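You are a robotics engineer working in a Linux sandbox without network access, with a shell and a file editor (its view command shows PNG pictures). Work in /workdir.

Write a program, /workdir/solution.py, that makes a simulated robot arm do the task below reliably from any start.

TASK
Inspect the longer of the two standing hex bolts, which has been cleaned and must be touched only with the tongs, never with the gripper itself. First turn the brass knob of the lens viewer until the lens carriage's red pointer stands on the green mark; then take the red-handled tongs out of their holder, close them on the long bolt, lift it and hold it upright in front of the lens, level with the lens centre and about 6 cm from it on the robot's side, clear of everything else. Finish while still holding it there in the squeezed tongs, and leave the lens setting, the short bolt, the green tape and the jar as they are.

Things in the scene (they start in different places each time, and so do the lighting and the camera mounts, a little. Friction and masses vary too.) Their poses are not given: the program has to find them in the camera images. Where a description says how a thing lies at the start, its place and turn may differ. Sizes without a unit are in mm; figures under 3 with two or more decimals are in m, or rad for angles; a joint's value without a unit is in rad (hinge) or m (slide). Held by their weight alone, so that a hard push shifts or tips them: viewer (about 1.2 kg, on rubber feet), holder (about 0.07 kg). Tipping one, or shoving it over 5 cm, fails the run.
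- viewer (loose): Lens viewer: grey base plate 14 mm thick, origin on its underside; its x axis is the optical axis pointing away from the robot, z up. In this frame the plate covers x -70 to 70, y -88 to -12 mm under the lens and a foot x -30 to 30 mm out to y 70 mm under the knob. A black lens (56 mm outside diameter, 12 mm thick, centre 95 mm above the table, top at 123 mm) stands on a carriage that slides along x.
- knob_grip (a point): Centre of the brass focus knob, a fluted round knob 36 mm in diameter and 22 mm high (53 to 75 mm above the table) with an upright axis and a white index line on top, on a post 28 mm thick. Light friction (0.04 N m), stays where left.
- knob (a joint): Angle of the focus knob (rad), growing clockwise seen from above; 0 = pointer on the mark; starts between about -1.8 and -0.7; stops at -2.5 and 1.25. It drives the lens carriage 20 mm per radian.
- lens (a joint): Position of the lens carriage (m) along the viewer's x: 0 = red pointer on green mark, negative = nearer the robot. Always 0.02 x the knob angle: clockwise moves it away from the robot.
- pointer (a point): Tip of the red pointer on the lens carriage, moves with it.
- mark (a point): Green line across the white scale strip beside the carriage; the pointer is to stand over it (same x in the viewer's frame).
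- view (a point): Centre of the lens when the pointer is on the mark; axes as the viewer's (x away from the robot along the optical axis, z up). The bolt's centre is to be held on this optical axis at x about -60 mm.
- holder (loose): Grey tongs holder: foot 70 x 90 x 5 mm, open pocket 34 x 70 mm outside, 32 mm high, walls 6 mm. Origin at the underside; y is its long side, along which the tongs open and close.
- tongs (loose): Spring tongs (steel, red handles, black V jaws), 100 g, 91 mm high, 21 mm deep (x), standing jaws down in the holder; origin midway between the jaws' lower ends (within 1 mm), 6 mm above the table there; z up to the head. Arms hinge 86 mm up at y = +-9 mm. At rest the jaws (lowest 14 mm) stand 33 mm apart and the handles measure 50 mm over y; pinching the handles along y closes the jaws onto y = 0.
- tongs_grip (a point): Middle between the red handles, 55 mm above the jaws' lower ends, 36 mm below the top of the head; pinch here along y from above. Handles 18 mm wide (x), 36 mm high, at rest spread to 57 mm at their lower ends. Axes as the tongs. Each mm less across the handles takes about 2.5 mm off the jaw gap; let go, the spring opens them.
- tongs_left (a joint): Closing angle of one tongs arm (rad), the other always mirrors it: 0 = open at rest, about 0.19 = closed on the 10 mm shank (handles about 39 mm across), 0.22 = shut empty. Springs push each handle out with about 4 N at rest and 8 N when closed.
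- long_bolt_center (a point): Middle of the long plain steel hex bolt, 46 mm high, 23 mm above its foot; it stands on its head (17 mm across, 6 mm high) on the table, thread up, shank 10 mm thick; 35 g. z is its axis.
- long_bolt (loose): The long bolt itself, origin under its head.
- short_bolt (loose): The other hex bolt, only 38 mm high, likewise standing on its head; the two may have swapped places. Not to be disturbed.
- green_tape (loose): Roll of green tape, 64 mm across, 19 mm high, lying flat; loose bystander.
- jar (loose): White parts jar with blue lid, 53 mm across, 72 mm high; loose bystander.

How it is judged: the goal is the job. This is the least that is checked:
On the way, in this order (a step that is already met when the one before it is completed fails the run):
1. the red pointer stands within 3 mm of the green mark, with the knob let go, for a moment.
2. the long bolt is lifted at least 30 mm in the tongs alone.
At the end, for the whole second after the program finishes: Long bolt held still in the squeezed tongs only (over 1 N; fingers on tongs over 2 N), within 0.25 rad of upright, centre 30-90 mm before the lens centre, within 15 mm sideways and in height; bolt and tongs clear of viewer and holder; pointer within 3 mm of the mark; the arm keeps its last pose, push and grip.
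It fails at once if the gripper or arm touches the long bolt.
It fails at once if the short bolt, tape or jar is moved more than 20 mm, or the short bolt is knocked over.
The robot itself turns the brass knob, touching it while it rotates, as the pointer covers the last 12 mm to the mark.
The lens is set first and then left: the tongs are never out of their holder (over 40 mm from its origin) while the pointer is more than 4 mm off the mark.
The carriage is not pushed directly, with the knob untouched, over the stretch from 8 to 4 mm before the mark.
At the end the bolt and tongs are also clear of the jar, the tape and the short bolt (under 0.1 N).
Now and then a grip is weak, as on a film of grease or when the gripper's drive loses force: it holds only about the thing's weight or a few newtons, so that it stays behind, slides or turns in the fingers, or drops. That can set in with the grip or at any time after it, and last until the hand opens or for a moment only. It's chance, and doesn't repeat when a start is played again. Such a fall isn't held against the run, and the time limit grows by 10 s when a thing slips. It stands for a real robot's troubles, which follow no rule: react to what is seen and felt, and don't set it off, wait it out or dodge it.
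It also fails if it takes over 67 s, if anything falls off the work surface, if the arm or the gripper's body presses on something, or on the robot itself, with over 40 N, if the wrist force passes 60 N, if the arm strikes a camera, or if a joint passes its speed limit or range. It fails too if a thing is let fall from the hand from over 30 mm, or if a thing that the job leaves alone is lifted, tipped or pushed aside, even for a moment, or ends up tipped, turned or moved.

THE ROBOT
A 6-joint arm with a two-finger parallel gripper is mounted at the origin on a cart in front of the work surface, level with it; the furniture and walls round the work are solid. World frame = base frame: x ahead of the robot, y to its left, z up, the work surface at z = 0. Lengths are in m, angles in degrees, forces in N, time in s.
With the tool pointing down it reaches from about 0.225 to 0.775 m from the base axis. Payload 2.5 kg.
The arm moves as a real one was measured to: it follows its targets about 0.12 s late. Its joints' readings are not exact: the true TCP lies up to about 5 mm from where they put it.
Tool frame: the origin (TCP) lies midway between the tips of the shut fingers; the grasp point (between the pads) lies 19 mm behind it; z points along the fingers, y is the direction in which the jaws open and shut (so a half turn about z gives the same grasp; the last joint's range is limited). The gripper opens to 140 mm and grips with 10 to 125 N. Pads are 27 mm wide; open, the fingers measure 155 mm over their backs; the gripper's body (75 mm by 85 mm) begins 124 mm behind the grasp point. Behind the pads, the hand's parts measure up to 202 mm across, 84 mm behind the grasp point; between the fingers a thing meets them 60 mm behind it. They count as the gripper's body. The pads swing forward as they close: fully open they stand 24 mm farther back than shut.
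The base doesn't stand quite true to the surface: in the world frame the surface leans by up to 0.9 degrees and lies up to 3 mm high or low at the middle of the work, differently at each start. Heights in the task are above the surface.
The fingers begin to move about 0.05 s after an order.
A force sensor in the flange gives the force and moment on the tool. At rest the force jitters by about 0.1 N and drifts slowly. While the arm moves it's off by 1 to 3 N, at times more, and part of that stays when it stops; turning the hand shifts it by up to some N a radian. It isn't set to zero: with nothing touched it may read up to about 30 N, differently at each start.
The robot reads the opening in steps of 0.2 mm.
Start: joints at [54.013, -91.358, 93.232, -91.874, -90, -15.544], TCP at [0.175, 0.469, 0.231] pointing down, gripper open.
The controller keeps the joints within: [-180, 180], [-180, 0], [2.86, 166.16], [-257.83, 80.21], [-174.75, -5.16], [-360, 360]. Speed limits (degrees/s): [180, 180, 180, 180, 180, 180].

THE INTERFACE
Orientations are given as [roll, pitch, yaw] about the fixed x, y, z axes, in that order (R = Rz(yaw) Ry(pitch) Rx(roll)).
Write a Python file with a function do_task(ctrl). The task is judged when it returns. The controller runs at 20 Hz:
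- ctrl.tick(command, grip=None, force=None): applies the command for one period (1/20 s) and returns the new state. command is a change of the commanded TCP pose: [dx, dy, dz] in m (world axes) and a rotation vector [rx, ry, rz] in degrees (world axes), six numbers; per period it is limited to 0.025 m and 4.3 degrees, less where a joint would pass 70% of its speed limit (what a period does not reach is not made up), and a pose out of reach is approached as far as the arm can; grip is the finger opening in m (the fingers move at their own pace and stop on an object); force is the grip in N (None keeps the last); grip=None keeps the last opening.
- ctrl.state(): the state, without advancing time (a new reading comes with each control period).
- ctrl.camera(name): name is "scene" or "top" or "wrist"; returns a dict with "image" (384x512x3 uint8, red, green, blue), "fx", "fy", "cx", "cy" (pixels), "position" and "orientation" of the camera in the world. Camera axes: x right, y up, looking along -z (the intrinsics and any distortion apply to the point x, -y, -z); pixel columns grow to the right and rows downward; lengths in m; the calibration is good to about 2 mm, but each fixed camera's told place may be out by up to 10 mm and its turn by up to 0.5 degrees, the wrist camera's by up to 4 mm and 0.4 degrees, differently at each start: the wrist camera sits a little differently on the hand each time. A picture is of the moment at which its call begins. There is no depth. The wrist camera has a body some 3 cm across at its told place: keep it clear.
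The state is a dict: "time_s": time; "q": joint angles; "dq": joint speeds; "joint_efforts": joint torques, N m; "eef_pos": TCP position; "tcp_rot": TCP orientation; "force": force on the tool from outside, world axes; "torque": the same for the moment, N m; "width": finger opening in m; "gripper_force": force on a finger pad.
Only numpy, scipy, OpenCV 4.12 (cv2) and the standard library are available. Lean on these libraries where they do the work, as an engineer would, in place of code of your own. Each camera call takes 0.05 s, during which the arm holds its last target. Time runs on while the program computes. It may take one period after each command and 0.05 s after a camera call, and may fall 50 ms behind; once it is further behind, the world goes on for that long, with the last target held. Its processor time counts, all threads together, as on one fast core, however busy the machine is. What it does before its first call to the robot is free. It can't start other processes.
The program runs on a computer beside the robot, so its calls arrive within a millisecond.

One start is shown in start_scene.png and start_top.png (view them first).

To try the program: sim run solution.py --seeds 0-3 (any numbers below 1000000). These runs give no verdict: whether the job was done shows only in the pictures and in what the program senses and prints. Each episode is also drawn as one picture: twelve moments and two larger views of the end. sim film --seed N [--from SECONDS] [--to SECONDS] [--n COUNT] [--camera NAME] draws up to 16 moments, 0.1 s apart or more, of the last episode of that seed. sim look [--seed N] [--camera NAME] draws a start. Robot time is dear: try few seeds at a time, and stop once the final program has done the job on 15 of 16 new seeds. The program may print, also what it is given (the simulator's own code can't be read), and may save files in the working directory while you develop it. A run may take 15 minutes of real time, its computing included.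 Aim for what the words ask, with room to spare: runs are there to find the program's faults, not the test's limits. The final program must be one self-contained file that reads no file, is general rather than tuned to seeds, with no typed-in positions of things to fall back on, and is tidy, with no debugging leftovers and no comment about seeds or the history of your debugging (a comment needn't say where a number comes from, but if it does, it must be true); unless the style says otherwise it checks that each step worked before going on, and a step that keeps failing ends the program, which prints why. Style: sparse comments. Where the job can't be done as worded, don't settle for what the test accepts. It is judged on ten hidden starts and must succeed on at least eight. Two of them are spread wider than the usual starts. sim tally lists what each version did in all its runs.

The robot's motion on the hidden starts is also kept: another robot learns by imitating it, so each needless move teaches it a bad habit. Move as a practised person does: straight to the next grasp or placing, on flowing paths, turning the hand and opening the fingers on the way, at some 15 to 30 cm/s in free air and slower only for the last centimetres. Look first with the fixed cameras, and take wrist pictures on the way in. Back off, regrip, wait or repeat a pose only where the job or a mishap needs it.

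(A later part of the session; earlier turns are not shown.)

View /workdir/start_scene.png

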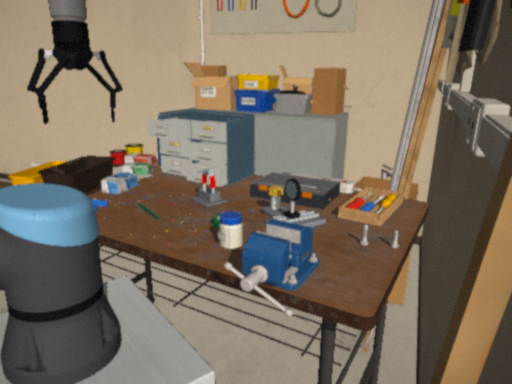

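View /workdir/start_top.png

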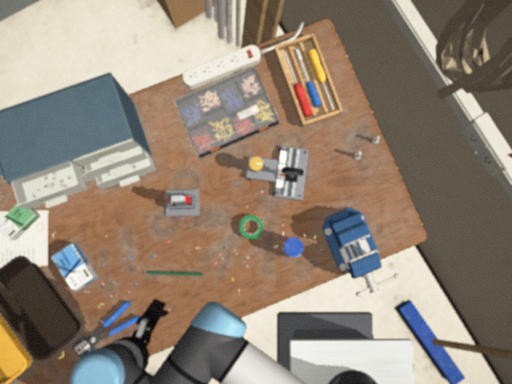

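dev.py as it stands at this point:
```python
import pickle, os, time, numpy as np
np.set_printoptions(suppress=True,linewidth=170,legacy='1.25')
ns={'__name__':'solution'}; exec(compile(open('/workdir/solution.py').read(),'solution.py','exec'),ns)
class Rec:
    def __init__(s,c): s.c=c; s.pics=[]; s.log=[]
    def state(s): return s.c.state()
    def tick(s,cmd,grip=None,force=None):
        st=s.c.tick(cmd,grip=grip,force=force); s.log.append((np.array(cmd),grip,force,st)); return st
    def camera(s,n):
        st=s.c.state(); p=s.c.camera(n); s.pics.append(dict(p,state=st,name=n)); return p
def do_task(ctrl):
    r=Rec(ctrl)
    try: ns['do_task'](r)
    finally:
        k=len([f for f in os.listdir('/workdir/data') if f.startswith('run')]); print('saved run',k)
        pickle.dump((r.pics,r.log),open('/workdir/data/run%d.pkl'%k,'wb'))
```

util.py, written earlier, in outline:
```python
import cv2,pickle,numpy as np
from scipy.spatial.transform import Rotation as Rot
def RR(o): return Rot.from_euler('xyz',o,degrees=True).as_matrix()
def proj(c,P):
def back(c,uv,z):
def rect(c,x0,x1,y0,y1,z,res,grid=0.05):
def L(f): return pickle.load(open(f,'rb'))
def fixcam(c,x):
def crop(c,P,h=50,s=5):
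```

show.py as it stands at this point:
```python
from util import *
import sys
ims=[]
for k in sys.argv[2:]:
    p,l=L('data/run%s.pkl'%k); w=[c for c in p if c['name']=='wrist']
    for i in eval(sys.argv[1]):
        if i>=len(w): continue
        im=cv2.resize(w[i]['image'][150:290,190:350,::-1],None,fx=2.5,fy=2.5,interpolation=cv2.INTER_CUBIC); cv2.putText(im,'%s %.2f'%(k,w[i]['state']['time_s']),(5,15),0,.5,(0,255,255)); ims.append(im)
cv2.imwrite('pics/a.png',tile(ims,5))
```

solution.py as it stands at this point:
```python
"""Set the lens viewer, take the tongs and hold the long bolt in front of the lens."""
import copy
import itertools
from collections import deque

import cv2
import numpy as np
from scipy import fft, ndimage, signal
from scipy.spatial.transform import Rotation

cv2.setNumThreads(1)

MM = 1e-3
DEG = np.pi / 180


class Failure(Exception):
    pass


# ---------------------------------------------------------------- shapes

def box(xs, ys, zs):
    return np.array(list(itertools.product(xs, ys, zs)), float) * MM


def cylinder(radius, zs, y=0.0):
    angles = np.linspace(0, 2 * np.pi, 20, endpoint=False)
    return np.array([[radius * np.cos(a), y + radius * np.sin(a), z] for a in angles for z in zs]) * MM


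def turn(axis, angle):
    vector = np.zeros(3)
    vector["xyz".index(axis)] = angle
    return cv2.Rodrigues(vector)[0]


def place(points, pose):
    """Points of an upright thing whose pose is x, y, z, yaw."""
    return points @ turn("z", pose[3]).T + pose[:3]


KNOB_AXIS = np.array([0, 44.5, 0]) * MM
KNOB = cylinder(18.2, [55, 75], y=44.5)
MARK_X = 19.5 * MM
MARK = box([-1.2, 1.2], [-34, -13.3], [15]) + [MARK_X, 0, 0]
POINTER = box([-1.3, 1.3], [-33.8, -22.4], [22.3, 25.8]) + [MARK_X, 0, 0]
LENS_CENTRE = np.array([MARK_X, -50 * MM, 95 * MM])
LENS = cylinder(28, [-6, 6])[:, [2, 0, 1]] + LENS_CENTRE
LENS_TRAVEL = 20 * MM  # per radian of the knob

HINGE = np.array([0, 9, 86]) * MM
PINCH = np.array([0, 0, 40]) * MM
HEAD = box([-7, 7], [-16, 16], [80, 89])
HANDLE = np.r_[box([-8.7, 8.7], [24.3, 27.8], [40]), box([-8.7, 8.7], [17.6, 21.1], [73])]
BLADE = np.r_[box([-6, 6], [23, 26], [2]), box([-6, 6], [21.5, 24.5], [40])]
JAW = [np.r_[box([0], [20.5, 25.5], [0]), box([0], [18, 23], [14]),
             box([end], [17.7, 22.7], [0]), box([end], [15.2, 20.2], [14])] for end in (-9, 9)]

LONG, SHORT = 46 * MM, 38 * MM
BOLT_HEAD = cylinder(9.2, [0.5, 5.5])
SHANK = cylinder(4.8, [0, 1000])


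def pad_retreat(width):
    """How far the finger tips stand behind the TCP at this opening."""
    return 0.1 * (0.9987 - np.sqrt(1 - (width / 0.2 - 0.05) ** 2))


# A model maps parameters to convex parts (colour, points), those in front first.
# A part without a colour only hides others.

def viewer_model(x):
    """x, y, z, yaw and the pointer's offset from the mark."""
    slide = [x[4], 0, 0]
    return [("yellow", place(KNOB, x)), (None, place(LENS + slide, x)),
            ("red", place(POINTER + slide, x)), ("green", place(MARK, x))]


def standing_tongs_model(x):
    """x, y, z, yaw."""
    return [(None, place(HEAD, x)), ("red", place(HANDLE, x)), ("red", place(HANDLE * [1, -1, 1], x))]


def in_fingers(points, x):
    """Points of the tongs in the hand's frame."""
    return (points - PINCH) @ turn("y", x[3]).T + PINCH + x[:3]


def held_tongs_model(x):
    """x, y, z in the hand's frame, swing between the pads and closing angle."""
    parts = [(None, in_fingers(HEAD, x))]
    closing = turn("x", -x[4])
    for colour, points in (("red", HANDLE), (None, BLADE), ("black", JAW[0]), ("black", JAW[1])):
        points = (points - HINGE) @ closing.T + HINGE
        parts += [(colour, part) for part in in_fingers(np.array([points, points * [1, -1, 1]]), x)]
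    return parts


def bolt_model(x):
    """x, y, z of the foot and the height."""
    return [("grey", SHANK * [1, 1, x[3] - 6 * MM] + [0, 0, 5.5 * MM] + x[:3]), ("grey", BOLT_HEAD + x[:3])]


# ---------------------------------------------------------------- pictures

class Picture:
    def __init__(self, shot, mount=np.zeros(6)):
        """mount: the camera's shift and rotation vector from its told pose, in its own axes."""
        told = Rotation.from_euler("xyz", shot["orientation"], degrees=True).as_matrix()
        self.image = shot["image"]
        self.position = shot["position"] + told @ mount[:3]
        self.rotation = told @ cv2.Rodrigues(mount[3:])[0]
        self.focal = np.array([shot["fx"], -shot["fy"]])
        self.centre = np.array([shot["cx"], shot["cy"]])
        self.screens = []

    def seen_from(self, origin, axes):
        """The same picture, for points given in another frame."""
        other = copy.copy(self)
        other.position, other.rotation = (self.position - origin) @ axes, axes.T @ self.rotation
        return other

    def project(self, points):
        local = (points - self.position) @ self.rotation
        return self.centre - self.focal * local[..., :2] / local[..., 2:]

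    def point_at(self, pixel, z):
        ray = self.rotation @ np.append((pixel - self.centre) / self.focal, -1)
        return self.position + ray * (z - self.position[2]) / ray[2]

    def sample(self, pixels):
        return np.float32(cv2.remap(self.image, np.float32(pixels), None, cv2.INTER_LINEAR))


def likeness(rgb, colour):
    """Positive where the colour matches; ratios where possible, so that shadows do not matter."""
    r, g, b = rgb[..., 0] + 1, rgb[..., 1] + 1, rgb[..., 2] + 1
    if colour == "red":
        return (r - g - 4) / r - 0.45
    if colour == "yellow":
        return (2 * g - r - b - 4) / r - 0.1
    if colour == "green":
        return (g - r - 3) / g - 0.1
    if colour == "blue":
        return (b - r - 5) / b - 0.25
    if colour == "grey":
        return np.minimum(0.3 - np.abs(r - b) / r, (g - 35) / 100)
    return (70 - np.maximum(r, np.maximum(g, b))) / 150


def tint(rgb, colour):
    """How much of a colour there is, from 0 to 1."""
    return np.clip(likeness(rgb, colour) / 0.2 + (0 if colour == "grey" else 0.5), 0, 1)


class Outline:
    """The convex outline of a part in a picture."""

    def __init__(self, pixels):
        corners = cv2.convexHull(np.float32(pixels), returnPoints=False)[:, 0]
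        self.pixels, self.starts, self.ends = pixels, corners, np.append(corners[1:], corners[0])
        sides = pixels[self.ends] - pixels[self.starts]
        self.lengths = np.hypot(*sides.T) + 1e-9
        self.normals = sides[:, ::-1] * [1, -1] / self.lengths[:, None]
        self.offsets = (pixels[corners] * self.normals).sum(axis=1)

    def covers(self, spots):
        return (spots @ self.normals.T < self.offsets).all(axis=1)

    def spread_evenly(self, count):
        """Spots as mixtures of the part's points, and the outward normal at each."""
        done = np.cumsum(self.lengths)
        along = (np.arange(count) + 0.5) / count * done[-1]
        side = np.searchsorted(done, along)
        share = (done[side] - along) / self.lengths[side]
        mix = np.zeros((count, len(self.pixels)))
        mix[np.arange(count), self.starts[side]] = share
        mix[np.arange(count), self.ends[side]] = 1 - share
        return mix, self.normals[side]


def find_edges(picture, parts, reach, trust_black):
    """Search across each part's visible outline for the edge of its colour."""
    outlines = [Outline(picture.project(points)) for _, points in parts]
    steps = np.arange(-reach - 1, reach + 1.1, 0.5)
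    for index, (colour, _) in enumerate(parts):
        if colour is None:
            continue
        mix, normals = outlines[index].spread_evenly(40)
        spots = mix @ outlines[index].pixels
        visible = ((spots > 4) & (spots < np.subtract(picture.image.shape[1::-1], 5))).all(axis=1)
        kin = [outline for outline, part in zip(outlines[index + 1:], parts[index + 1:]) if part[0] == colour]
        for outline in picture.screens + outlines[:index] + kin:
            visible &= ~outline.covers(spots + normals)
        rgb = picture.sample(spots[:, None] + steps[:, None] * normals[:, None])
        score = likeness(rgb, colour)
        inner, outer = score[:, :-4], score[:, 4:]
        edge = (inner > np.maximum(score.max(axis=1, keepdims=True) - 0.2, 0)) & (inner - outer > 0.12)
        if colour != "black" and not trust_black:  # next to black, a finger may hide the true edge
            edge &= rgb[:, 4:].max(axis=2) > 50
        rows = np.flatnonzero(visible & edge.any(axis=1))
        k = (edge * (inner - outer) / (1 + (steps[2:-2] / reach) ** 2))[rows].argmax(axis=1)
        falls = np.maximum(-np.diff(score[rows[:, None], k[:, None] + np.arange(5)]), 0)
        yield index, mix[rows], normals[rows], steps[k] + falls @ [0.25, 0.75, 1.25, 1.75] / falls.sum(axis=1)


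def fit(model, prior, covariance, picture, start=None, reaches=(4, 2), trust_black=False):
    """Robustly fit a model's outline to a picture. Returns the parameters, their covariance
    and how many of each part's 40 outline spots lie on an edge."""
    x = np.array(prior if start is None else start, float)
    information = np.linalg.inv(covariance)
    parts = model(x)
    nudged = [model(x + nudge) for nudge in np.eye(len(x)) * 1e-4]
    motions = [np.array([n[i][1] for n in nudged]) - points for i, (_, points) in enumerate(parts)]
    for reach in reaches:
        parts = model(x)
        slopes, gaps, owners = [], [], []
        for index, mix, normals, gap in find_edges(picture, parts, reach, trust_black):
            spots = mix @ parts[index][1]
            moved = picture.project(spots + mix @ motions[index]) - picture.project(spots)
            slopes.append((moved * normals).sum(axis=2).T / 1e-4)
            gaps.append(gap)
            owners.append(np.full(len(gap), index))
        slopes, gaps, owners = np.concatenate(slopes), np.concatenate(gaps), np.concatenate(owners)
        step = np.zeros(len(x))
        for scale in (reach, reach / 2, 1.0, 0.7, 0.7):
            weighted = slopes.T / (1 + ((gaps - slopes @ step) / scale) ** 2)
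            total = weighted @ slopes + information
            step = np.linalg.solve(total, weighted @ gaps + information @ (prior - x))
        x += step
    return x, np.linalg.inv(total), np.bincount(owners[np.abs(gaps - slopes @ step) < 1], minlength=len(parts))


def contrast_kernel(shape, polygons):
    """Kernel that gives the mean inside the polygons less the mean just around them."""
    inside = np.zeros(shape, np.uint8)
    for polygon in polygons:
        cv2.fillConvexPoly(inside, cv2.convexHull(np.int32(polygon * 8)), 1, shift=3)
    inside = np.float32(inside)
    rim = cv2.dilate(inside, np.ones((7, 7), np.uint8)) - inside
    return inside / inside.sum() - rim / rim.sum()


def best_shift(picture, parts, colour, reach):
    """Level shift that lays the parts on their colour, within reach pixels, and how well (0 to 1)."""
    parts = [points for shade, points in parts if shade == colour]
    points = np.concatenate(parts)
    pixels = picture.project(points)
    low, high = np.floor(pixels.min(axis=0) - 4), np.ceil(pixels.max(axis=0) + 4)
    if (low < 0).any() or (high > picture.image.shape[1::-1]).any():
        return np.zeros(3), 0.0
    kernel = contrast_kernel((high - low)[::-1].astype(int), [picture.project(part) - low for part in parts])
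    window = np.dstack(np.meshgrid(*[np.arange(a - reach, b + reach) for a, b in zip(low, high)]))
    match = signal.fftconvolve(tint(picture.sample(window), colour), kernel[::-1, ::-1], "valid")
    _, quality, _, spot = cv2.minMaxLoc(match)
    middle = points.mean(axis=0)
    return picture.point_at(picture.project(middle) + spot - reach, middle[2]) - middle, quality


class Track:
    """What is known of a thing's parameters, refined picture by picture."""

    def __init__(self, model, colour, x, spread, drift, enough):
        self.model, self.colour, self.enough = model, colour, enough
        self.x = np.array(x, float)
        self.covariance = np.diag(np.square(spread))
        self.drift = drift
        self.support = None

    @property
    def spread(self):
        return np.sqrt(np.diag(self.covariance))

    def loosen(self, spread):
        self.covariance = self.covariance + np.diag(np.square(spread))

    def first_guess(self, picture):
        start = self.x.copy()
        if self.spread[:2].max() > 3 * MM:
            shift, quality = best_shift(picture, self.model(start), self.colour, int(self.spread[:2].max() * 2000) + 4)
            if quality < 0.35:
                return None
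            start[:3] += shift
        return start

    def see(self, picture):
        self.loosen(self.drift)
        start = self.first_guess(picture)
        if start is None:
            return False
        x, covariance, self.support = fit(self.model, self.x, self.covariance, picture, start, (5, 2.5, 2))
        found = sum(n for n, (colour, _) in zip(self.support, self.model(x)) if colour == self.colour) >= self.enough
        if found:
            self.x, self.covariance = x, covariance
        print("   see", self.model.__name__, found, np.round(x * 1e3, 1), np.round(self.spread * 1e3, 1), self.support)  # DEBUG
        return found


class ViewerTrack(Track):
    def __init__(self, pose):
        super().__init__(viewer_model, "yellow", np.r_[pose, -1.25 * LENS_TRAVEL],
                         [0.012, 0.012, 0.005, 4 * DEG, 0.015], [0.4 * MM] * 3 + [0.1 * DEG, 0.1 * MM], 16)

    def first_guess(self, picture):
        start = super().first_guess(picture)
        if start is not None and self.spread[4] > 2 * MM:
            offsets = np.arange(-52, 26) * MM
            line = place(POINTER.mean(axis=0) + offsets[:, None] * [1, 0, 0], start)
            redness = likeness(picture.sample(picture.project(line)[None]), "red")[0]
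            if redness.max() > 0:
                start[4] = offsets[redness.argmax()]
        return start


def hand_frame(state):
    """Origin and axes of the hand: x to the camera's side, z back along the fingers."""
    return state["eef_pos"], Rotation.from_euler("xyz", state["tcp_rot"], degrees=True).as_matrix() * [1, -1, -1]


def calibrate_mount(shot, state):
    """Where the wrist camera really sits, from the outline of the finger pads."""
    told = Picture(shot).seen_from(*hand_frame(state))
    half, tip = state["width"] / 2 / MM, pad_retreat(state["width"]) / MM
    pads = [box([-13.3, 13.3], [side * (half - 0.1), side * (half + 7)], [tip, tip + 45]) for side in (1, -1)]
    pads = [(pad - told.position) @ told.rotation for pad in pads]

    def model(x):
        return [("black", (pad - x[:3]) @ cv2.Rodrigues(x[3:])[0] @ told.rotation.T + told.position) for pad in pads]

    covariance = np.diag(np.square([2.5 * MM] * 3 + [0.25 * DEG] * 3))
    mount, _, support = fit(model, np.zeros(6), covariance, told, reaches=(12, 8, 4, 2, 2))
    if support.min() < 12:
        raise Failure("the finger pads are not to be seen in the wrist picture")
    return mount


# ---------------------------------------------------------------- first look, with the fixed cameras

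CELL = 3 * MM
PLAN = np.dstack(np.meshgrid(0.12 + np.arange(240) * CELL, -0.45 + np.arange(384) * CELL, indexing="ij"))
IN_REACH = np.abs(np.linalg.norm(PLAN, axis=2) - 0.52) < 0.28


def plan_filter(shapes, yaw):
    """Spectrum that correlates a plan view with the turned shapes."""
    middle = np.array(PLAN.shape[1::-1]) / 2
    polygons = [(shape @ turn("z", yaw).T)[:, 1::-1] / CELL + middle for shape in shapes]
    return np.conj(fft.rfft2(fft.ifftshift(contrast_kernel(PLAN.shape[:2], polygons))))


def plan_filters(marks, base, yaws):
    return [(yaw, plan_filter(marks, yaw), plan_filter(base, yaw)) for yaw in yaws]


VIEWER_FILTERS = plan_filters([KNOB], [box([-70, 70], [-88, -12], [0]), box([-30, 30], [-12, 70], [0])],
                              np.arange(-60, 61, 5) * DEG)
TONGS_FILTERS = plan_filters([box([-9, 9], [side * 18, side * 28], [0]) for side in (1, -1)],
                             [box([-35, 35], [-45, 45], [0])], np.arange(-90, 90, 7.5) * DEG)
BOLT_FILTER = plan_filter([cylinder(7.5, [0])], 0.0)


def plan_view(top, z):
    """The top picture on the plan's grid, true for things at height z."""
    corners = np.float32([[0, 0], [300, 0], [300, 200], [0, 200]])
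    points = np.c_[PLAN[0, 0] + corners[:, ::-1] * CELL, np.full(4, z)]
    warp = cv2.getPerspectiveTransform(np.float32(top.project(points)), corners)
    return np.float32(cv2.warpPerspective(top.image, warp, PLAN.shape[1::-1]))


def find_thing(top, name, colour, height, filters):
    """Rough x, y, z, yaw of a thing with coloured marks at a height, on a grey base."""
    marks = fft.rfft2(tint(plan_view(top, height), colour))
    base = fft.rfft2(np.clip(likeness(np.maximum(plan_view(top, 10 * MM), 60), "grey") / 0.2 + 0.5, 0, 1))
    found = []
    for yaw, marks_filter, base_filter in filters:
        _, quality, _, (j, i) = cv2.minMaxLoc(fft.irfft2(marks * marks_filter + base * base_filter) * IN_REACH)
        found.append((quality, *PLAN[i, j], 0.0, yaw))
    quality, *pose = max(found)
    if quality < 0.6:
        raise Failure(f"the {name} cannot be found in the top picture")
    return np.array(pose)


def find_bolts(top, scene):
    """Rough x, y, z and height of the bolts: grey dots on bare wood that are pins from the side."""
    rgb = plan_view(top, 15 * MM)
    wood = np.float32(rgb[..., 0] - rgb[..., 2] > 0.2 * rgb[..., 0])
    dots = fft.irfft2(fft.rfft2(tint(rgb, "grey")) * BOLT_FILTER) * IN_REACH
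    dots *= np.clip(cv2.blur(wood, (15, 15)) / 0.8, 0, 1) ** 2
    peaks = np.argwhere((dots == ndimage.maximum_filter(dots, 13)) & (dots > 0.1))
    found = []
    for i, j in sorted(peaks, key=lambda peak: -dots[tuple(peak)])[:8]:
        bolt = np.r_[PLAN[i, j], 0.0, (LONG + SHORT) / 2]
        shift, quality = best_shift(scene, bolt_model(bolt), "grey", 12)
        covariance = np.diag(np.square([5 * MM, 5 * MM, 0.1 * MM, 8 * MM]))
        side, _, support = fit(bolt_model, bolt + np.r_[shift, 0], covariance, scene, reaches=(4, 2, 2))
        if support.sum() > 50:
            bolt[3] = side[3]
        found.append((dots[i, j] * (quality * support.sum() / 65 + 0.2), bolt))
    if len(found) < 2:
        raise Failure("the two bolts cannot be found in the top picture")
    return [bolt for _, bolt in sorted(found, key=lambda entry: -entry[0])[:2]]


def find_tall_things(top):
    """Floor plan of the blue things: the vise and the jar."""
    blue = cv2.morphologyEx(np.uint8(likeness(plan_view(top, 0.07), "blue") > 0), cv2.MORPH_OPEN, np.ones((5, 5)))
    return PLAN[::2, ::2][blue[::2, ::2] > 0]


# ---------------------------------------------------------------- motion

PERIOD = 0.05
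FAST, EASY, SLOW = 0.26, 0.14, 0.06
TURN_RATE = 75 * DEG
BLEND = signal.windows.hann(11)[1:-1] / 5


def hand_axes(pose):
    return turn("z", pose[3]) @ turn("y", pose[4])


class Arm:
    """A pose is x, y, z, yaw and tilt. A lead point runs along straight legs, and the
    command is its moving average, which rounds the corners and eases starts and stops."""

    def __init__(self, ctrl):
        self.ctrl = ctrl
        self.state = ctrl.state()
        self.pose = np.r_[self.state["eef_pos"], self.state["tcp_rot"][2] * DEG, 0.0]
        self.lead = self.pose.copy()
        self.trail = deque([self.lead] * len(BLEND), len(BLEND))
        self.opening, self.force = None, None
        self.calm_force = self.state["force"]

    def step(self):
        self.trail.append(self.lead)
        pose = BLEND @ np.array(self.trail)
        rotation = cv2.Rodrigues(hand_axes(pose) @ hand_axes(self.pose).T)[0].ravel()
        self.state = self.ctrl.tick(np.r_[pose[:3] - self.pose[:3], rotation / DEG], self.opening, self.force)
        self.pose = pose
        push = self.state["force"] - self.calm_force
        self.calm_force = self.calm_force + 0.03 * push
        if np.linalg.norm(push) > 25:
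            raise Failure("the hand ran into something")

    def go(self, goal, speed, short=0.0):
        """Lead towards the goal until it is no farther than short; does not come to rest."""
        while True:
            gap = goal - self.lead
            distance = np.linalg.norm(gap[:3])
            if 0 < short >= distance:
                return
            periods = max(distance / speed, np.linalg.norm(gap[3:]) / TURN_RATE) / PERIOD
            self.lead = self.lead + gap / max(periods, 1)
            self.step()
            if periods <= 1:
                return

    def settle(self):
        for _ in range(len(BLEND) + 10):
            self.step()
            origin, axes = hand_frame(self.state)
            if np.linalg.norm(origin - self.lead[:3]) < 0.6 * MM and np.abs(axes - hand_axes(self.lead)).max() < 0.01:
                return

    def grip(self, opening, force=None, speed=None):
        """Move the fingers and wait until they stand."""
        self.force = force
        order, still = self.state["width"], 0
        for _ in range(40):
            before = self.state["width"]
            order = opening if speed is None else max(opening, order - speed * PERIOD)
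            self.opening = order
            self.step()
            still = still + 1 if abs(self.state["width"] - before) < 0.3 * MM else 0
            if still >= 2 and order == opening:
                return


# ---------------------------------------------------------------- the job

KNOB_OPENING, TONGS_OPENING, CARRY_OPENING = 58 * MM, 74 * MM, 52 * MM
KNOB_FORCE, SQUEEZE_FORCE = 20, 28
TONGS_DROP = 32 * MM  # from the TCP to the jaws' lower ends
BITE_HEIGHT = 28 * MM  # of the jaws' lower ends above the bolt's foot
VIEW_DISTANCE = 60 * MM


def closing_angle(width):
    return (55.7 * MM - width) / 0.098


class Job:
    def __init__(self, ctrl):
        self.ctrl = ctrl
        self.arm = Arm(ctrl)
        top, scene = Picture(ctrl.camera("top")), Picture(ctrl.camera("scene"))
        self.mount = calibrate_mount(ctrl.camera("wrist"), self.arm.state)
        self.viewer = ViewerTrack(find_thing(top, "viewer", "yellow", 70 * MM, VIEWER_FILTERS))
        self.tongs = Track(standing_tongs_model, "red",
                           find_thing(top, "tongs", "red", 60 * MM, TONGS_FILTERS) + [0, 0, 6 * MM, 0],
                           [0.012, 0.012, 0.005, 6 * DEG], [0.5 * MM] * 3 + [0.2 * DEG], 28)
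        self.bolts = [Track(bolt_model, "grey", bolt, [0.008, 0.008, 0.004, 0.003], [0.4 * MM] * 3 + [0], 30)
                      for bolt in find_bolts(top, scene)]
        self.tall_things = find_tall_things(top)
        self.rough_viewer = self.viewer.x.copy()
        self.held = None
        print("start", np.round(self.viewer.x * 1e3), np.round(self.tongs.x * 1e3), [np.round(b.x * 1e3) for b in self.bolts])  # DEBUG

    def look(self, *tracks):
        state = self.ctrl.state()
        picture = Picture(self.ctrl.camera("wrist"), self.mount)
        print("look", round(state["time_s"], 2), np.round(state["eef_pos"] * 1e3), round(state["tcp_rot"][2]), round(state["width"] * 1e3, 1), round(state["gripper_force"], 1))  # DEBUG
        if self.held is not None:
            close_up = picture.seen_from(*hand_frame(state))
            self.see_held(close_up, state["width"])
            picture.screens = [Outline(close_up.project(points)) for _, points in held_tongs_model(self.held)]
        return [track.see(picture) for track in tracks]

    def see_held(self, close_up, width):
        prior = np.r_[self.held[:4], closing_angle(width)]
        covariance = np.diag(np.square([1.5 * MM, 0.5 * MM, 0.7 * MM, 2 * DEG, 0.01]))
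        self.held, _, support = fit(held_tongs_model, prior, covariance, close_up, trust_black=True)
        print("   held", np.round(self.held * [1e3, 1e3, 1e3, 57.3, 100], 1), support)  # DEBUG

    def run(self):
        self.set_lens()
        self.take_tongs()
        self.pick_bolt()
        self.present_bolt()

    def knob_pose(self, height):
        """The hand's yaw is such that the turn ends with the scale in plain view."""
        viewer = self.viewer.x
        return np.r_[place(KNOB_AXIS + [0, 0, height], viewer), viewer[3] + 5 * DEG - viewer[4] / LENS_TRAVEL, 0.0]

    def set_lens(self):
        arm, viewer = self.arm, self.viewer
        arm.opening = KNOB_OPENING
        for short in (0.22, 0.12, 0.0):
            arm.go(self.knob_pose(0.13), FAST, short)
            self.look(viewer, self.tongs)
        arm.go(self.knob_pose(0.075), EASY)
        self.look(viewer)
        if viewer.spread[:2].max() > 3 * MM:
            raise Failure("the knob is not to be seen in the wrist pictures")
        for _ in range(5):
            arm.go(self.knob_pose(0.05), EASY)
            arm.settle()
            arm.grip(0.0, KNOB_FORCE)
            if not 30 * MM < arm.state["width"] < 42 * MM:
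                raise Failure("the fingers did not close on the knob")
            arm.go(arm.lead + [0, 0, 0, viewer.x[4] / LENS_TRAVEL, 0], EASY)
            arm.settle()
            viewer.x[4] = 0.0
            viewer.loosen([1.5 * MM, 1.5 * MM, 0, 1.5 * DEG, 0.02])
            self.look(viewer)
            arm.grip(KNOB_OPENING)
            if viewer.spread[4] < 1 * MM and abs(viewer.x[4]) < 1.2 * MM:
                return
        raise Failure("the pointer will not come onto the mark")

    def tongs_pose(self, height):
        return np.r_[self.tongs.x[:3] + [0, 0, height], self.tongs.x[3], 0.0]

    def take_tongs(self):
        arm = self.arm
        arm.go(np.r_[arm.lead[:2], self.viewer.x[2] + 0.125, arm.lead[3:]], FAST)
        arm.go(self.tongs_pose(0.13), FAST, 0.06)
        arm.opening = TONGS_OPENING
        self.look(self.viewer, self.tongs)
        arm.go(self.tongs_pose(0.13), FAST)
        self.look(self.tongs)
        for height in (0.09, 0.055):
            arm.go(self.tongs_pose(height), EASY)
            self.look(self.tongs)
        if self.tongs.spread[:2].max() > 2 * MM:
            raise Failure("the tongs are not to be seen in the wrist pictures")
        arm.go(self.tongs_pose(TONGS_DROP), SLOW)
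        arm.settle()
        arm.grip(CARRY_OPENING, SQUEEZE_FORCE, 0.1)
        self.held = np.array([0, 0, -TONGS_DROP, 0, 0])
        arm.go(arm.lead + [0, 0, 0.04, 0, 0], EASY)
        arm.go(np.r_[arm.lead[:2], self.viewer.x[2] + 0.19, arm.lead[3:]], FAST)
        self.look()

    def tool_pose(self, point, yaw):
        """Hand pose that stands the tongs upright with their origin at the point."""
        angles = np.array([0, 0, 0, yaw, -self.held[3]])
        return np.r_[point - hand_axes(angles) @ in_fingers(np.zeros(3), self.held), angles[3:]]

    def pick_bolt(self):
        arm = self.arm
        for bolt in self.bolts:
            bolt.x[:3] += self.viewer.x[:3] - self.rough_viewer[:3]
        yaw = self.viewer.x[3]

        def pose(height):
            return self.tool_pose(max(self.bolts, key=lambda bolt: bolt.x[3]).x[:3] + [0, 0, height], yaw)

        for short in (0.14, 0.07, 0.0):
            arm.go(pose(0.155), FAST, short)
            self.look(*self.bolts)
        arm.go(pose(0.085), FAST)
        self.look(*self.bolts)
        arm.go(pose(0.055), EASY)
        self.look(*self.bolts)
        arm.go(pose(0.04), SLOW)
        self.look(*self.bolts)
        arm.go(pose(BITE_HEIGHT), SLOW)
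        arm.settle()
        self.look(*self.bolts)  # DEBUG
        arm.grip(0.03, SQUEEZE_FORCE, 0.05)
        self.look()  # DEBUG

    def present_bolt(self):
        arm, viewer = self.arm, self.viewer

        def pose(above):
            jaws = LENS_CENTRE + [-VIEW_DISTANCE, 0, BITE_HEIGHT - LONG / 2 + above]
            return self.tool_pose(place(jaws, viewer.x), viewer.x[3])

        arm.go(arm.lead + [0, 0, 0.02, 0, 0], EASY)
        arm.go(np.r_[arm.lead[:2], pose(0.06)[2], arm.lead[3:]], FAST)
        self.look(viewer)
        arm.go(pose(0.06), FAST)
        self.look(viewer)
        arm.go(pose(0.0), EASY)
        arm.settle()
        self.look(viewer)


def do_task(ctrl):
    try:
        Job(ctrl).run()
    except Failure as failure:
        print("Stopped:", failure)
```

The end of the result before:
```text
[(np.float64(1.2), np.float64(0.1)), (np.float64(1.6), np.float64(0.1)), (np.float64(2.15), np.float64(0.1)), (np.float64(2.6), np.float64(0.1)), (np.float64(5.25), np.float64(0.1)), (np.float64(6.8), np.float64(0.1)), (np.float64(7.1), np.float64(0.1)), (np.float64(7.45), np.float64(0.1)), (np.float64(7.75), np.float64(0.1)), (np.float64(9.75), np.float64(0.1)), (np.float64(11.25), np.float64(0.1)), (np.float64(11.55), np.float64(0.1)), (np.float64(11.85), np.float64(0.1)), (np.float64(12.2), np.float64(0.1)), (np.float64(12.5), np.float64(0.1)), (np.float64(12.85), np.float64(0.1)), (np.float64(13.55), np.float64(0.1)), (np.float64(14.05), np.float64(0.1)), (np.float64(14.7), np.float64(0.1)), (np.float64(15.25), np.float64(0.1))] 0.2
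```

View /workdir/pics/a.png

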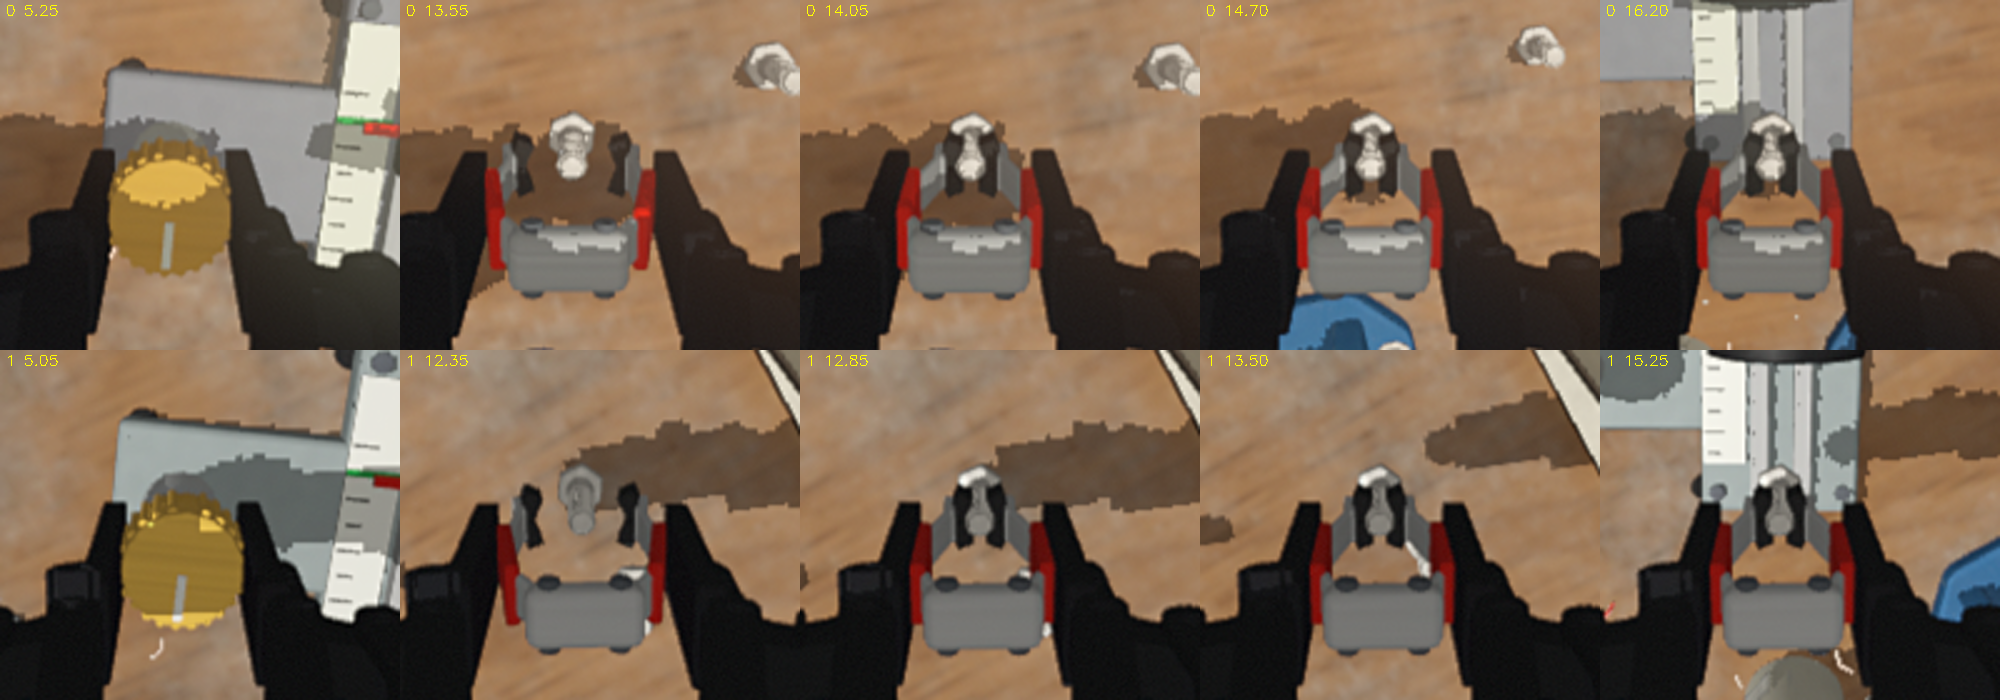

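```bash
cd /workdir; sed -i 's/prior = np.r_\[self.held\[:4\], closing_angle(width)\]/prior = np.r_[self.held[:2], -TONGS_DROP, self.held[3], closing_angle(width)]/' solution.py; sim run dev.py --seeds 3-10 > out1.txt; grep -E "^seed|peaks|Stopped|saved|Error|start" out1.txt; cat > sig.py <<'E'
from util import *
import sys
for k in sys.argv[1:]:
    p,l=L('data/run%s.pkl'%k); last=None; o=[]
    for c,g,f,s in l:
        cur=(s['width']*1e3,s['gripper_force'])
        if last is None or abs(cur[0]-last[0])>.35 or abs(cur[1]-last[1])>.5:
            if cur[1]>0 or (last and last[1]>0): o.append('%.2f:%.1f/%.1f'%(s['time_s'],*cur))
            last=cur
    print(k,' '.join(o))
E
python3 sig.py 2 3 4 5 6 7 8 9; python3 show.py "[5,-5,-4,-3,-1]" 2 3 4 5; cp pics/a.png pics/b.png;  python3 show.py "[5,-5,-4,-3,-1]" 6 7 8 9
```

View /workdir/pics/b.png

View /workdir/pics/a.png

```text
seed 3: ran (17.2 s)
  peaks (forces smoothed over 0.04 s; joint_speed as a share of its limit): {'wrist_N': 11.82, 'joint_speed': 0.41}
    start [585. 114.   0.  87. -25.] [510. 321.   6. 393.] [array([654., -60.,   0.,  38.]), array([585., -21.,   0.,  48.])]
    saved run 2
seed 4: ran (16.7 s)
  peaks (forces smoothed over 0.04 s; joint_speed as a share of its limit): {'wrist_N': 5.38, 'joint_speed': 0.41}
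    start [ 585.  165.    0. -175.  -25.] [462. 333.   6. 393.] [array([522., -36.,   0.,  39.]), array([639.,  -9.,   0.,  48.])]
    saved run 5
seed 5: ran (18.65 s)
  peaks (forces smoothed over 0.04 s; joint_speed as a share of its limit): {'wrist_N': 9.71, 'joint_speed': 0.41}
    start [519. 225.   0. -87. -25.] [ 435.  447.    6. -393.] [array([696., -57.,   0.,  45.]), array([528., -15.,   0.,  37.])]
    saved run 4
seed 6: ran (16.35 s)
  peaks (forces smoothed over 0.04 s; joint_speed as a share of its limit): {'wrist_N': 3.81, 'joint_speed': 0.41}
    start [573. 159.   0. -87. -25.] [462. 342.   6. 524.] [array([657., -15.,   0.,  48.]), array([597., -33.,   0.,  39.])]
    saved run 3
seed 7: ran (16.97 s, 0.07 s of it while the program computed)
  peaks (forces smoothed over 0.04 s; joint_speed as a share of its limit): {'wrist_N': 3.04, 'joint_speed': 0.41}
    start [621. 117.   0. -87. -25.] [555. 294.   6. 262.] [array([555., -93.,   0.,  45.]), array([663., -45.,   0.,  37.])]
    saved run 6
seed 8: ran (16.95 s)
  peaks (forces smoothed over 0.04 s; joint_speed as a share of its limit): {'wrist_N': 3.63, 'joint_speed': 0.41}
    start [582. 243.   0.  87. -25.] [468. 426.   6.   0.] [array([633., -51.,   0.,  46.]), array([546., -69.,   0.,  38.])]
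    saved run 8
seed 9: ran (16.75 s, 0.05 s of it while the program computed)
  peaks (forces smoothed over 0.04 s; joint_speed as a share of its limit): {'wrist_N': 2.79, 'joint_speed': 0.47}
    start [552. 204.   0.  87. -25.] [ 453.  303.    6. -785.] [array([618., -48.,   0.,  46.]), array([ 498., -135.,    0.,   39.])]
    saved run 9
seed 10: ran (17.15 s)
  peaks (forces smoothed over 0.04 s; joint_speed as a share of its limit): {'wrist_N': 5.25, 'joint_speed': 0.41}
    start [ 585.  183.    0. -175.  -25.] [ 375.  309.    6. -262.] [array([603., -54.,   0.,  47.]), array([531., -24.,   0.,  39.])]
    saved run 7
seed 3 drawn, picture: /workdir/pics/film_28_3.png
seed 4 drawn, picture: /workdir/pics/film_28_4.png
seed 5 drawn, picture: /workdir/pics/film_28_5.png
seed 6 drawn, picture: /workdir/pics/film_28_6.png
seed 7 drawn, picture: /workdir/pics/film_28_7.png
seed 8 drawn, picture: /workdir/pics/film_28_8.png
seed 9 drawn, picture: /workdir/pics/film_28_9.png
seed 10 drawn, picture: /workdir/pics/film_28_10.png
2 3.60:35.7/5.9 3.65:34.7/22.2 6.20:44.6/0.0 9.25:54.3/3.7 9.30:52.2/3.9 9.55:52.2/3.4 13.50:49.9/3.7 13.55:47.3/4.1 13.60:45.0/4.5 13.65:42.5/4.9 13.70:40.0/5.6 13.75:38.2/27.0 13.80:38.2/27.6
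3 3.45:35.7/5.2 3.50:34.7/21.9 4.75:44.6/0.0 7.80:54.3/3.8 7.85:52.2/4.0 8.10:52.2/3.4 12.30:49.9/3.7 12.35:47.3/4.1 12.40:45.0/4.5 12.45:42.5/4.9 12.50:40.0/6.6 12.55:38.2/27.5
4 3.20:35.7/5.5 3.25:34.7/22.2 5.80:44.6/0.0 8.90:54.3/3.7 8.95:52.2/3.9 9.20:52.2/3.4 14.00:49.9/3.7 14.05:47.3/4.1 14.10:45.0/4.5 14.15:42.5/4.9 14.20:40.0/5.9 14.25:38.2/26.5 14.30:38.2/27.7
5 3.55:35.7/6.3 3.60:34.7/22.4 5.20:44.6/0.0 8.30:54.3/3.9 8.35:52.2/4.1 8.60:52.2/3.4 12.70:49.9/3.7 12.75:47.3/4.1 12.80:45.0/4.5 12.85:42.5/4.9 12.90:40.0/5.5 12.95:38.4/27.5
6 3.70:35.7/5.6 3.75:34.7/22.2 5.60:44.6/0.0 8.50:54.3/3.7 8.55:52.2/4.0 8.80:52.2/3.4 12.90:49.9/3.7 12.95:47.3/4.1 13.00:45.0/4.5 13.05:42.5/4.9 13.10:40.0/6.7 13.15:38.2/26.3 13.20:38.0/27.8
7 3.50:35.7/5.9 3.55:34.7/22.3 5.20:44.6/0.0 8.40:54.3/3.7 8.45:52.2/4.0 8.70:52.2/3.4 13.00:49.9/3.7 13.05:47.3/4.1 13.10:45.0/4.5 13.15:42.5/4.9 13.20:40.0/5.4 13.25:38.2/27.5
8 3.30:35.7/1.8 3.35:34.7/21.5 4.70:44.6/0.0 7.75:54.3/3.7 7.80:52.2/3.9 8.05:52.2/3.4 12.60:49.9/3.7 12.65:47.3/4.1 12.70:45.0/4.5 12.75:42.5/4.9 12.80:40.0/5.3 12.85:38.2/26.1 12.90:38.0/27.7
9 3.35:35.7/5.0 3.40:34.7/22.1 4.90:44.6/0.0 8.10:54.3/4.0 8.15:52.2/4.2 8.40:52.2/3.4 12.50:49.9/3.7 12.55:47.3/4.1 12.60:45.0/4.5 12.65:42.5/4.9 12.70:40.0/6.6 12.75:38.0/24.8 12.80:38.0/28.2
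```

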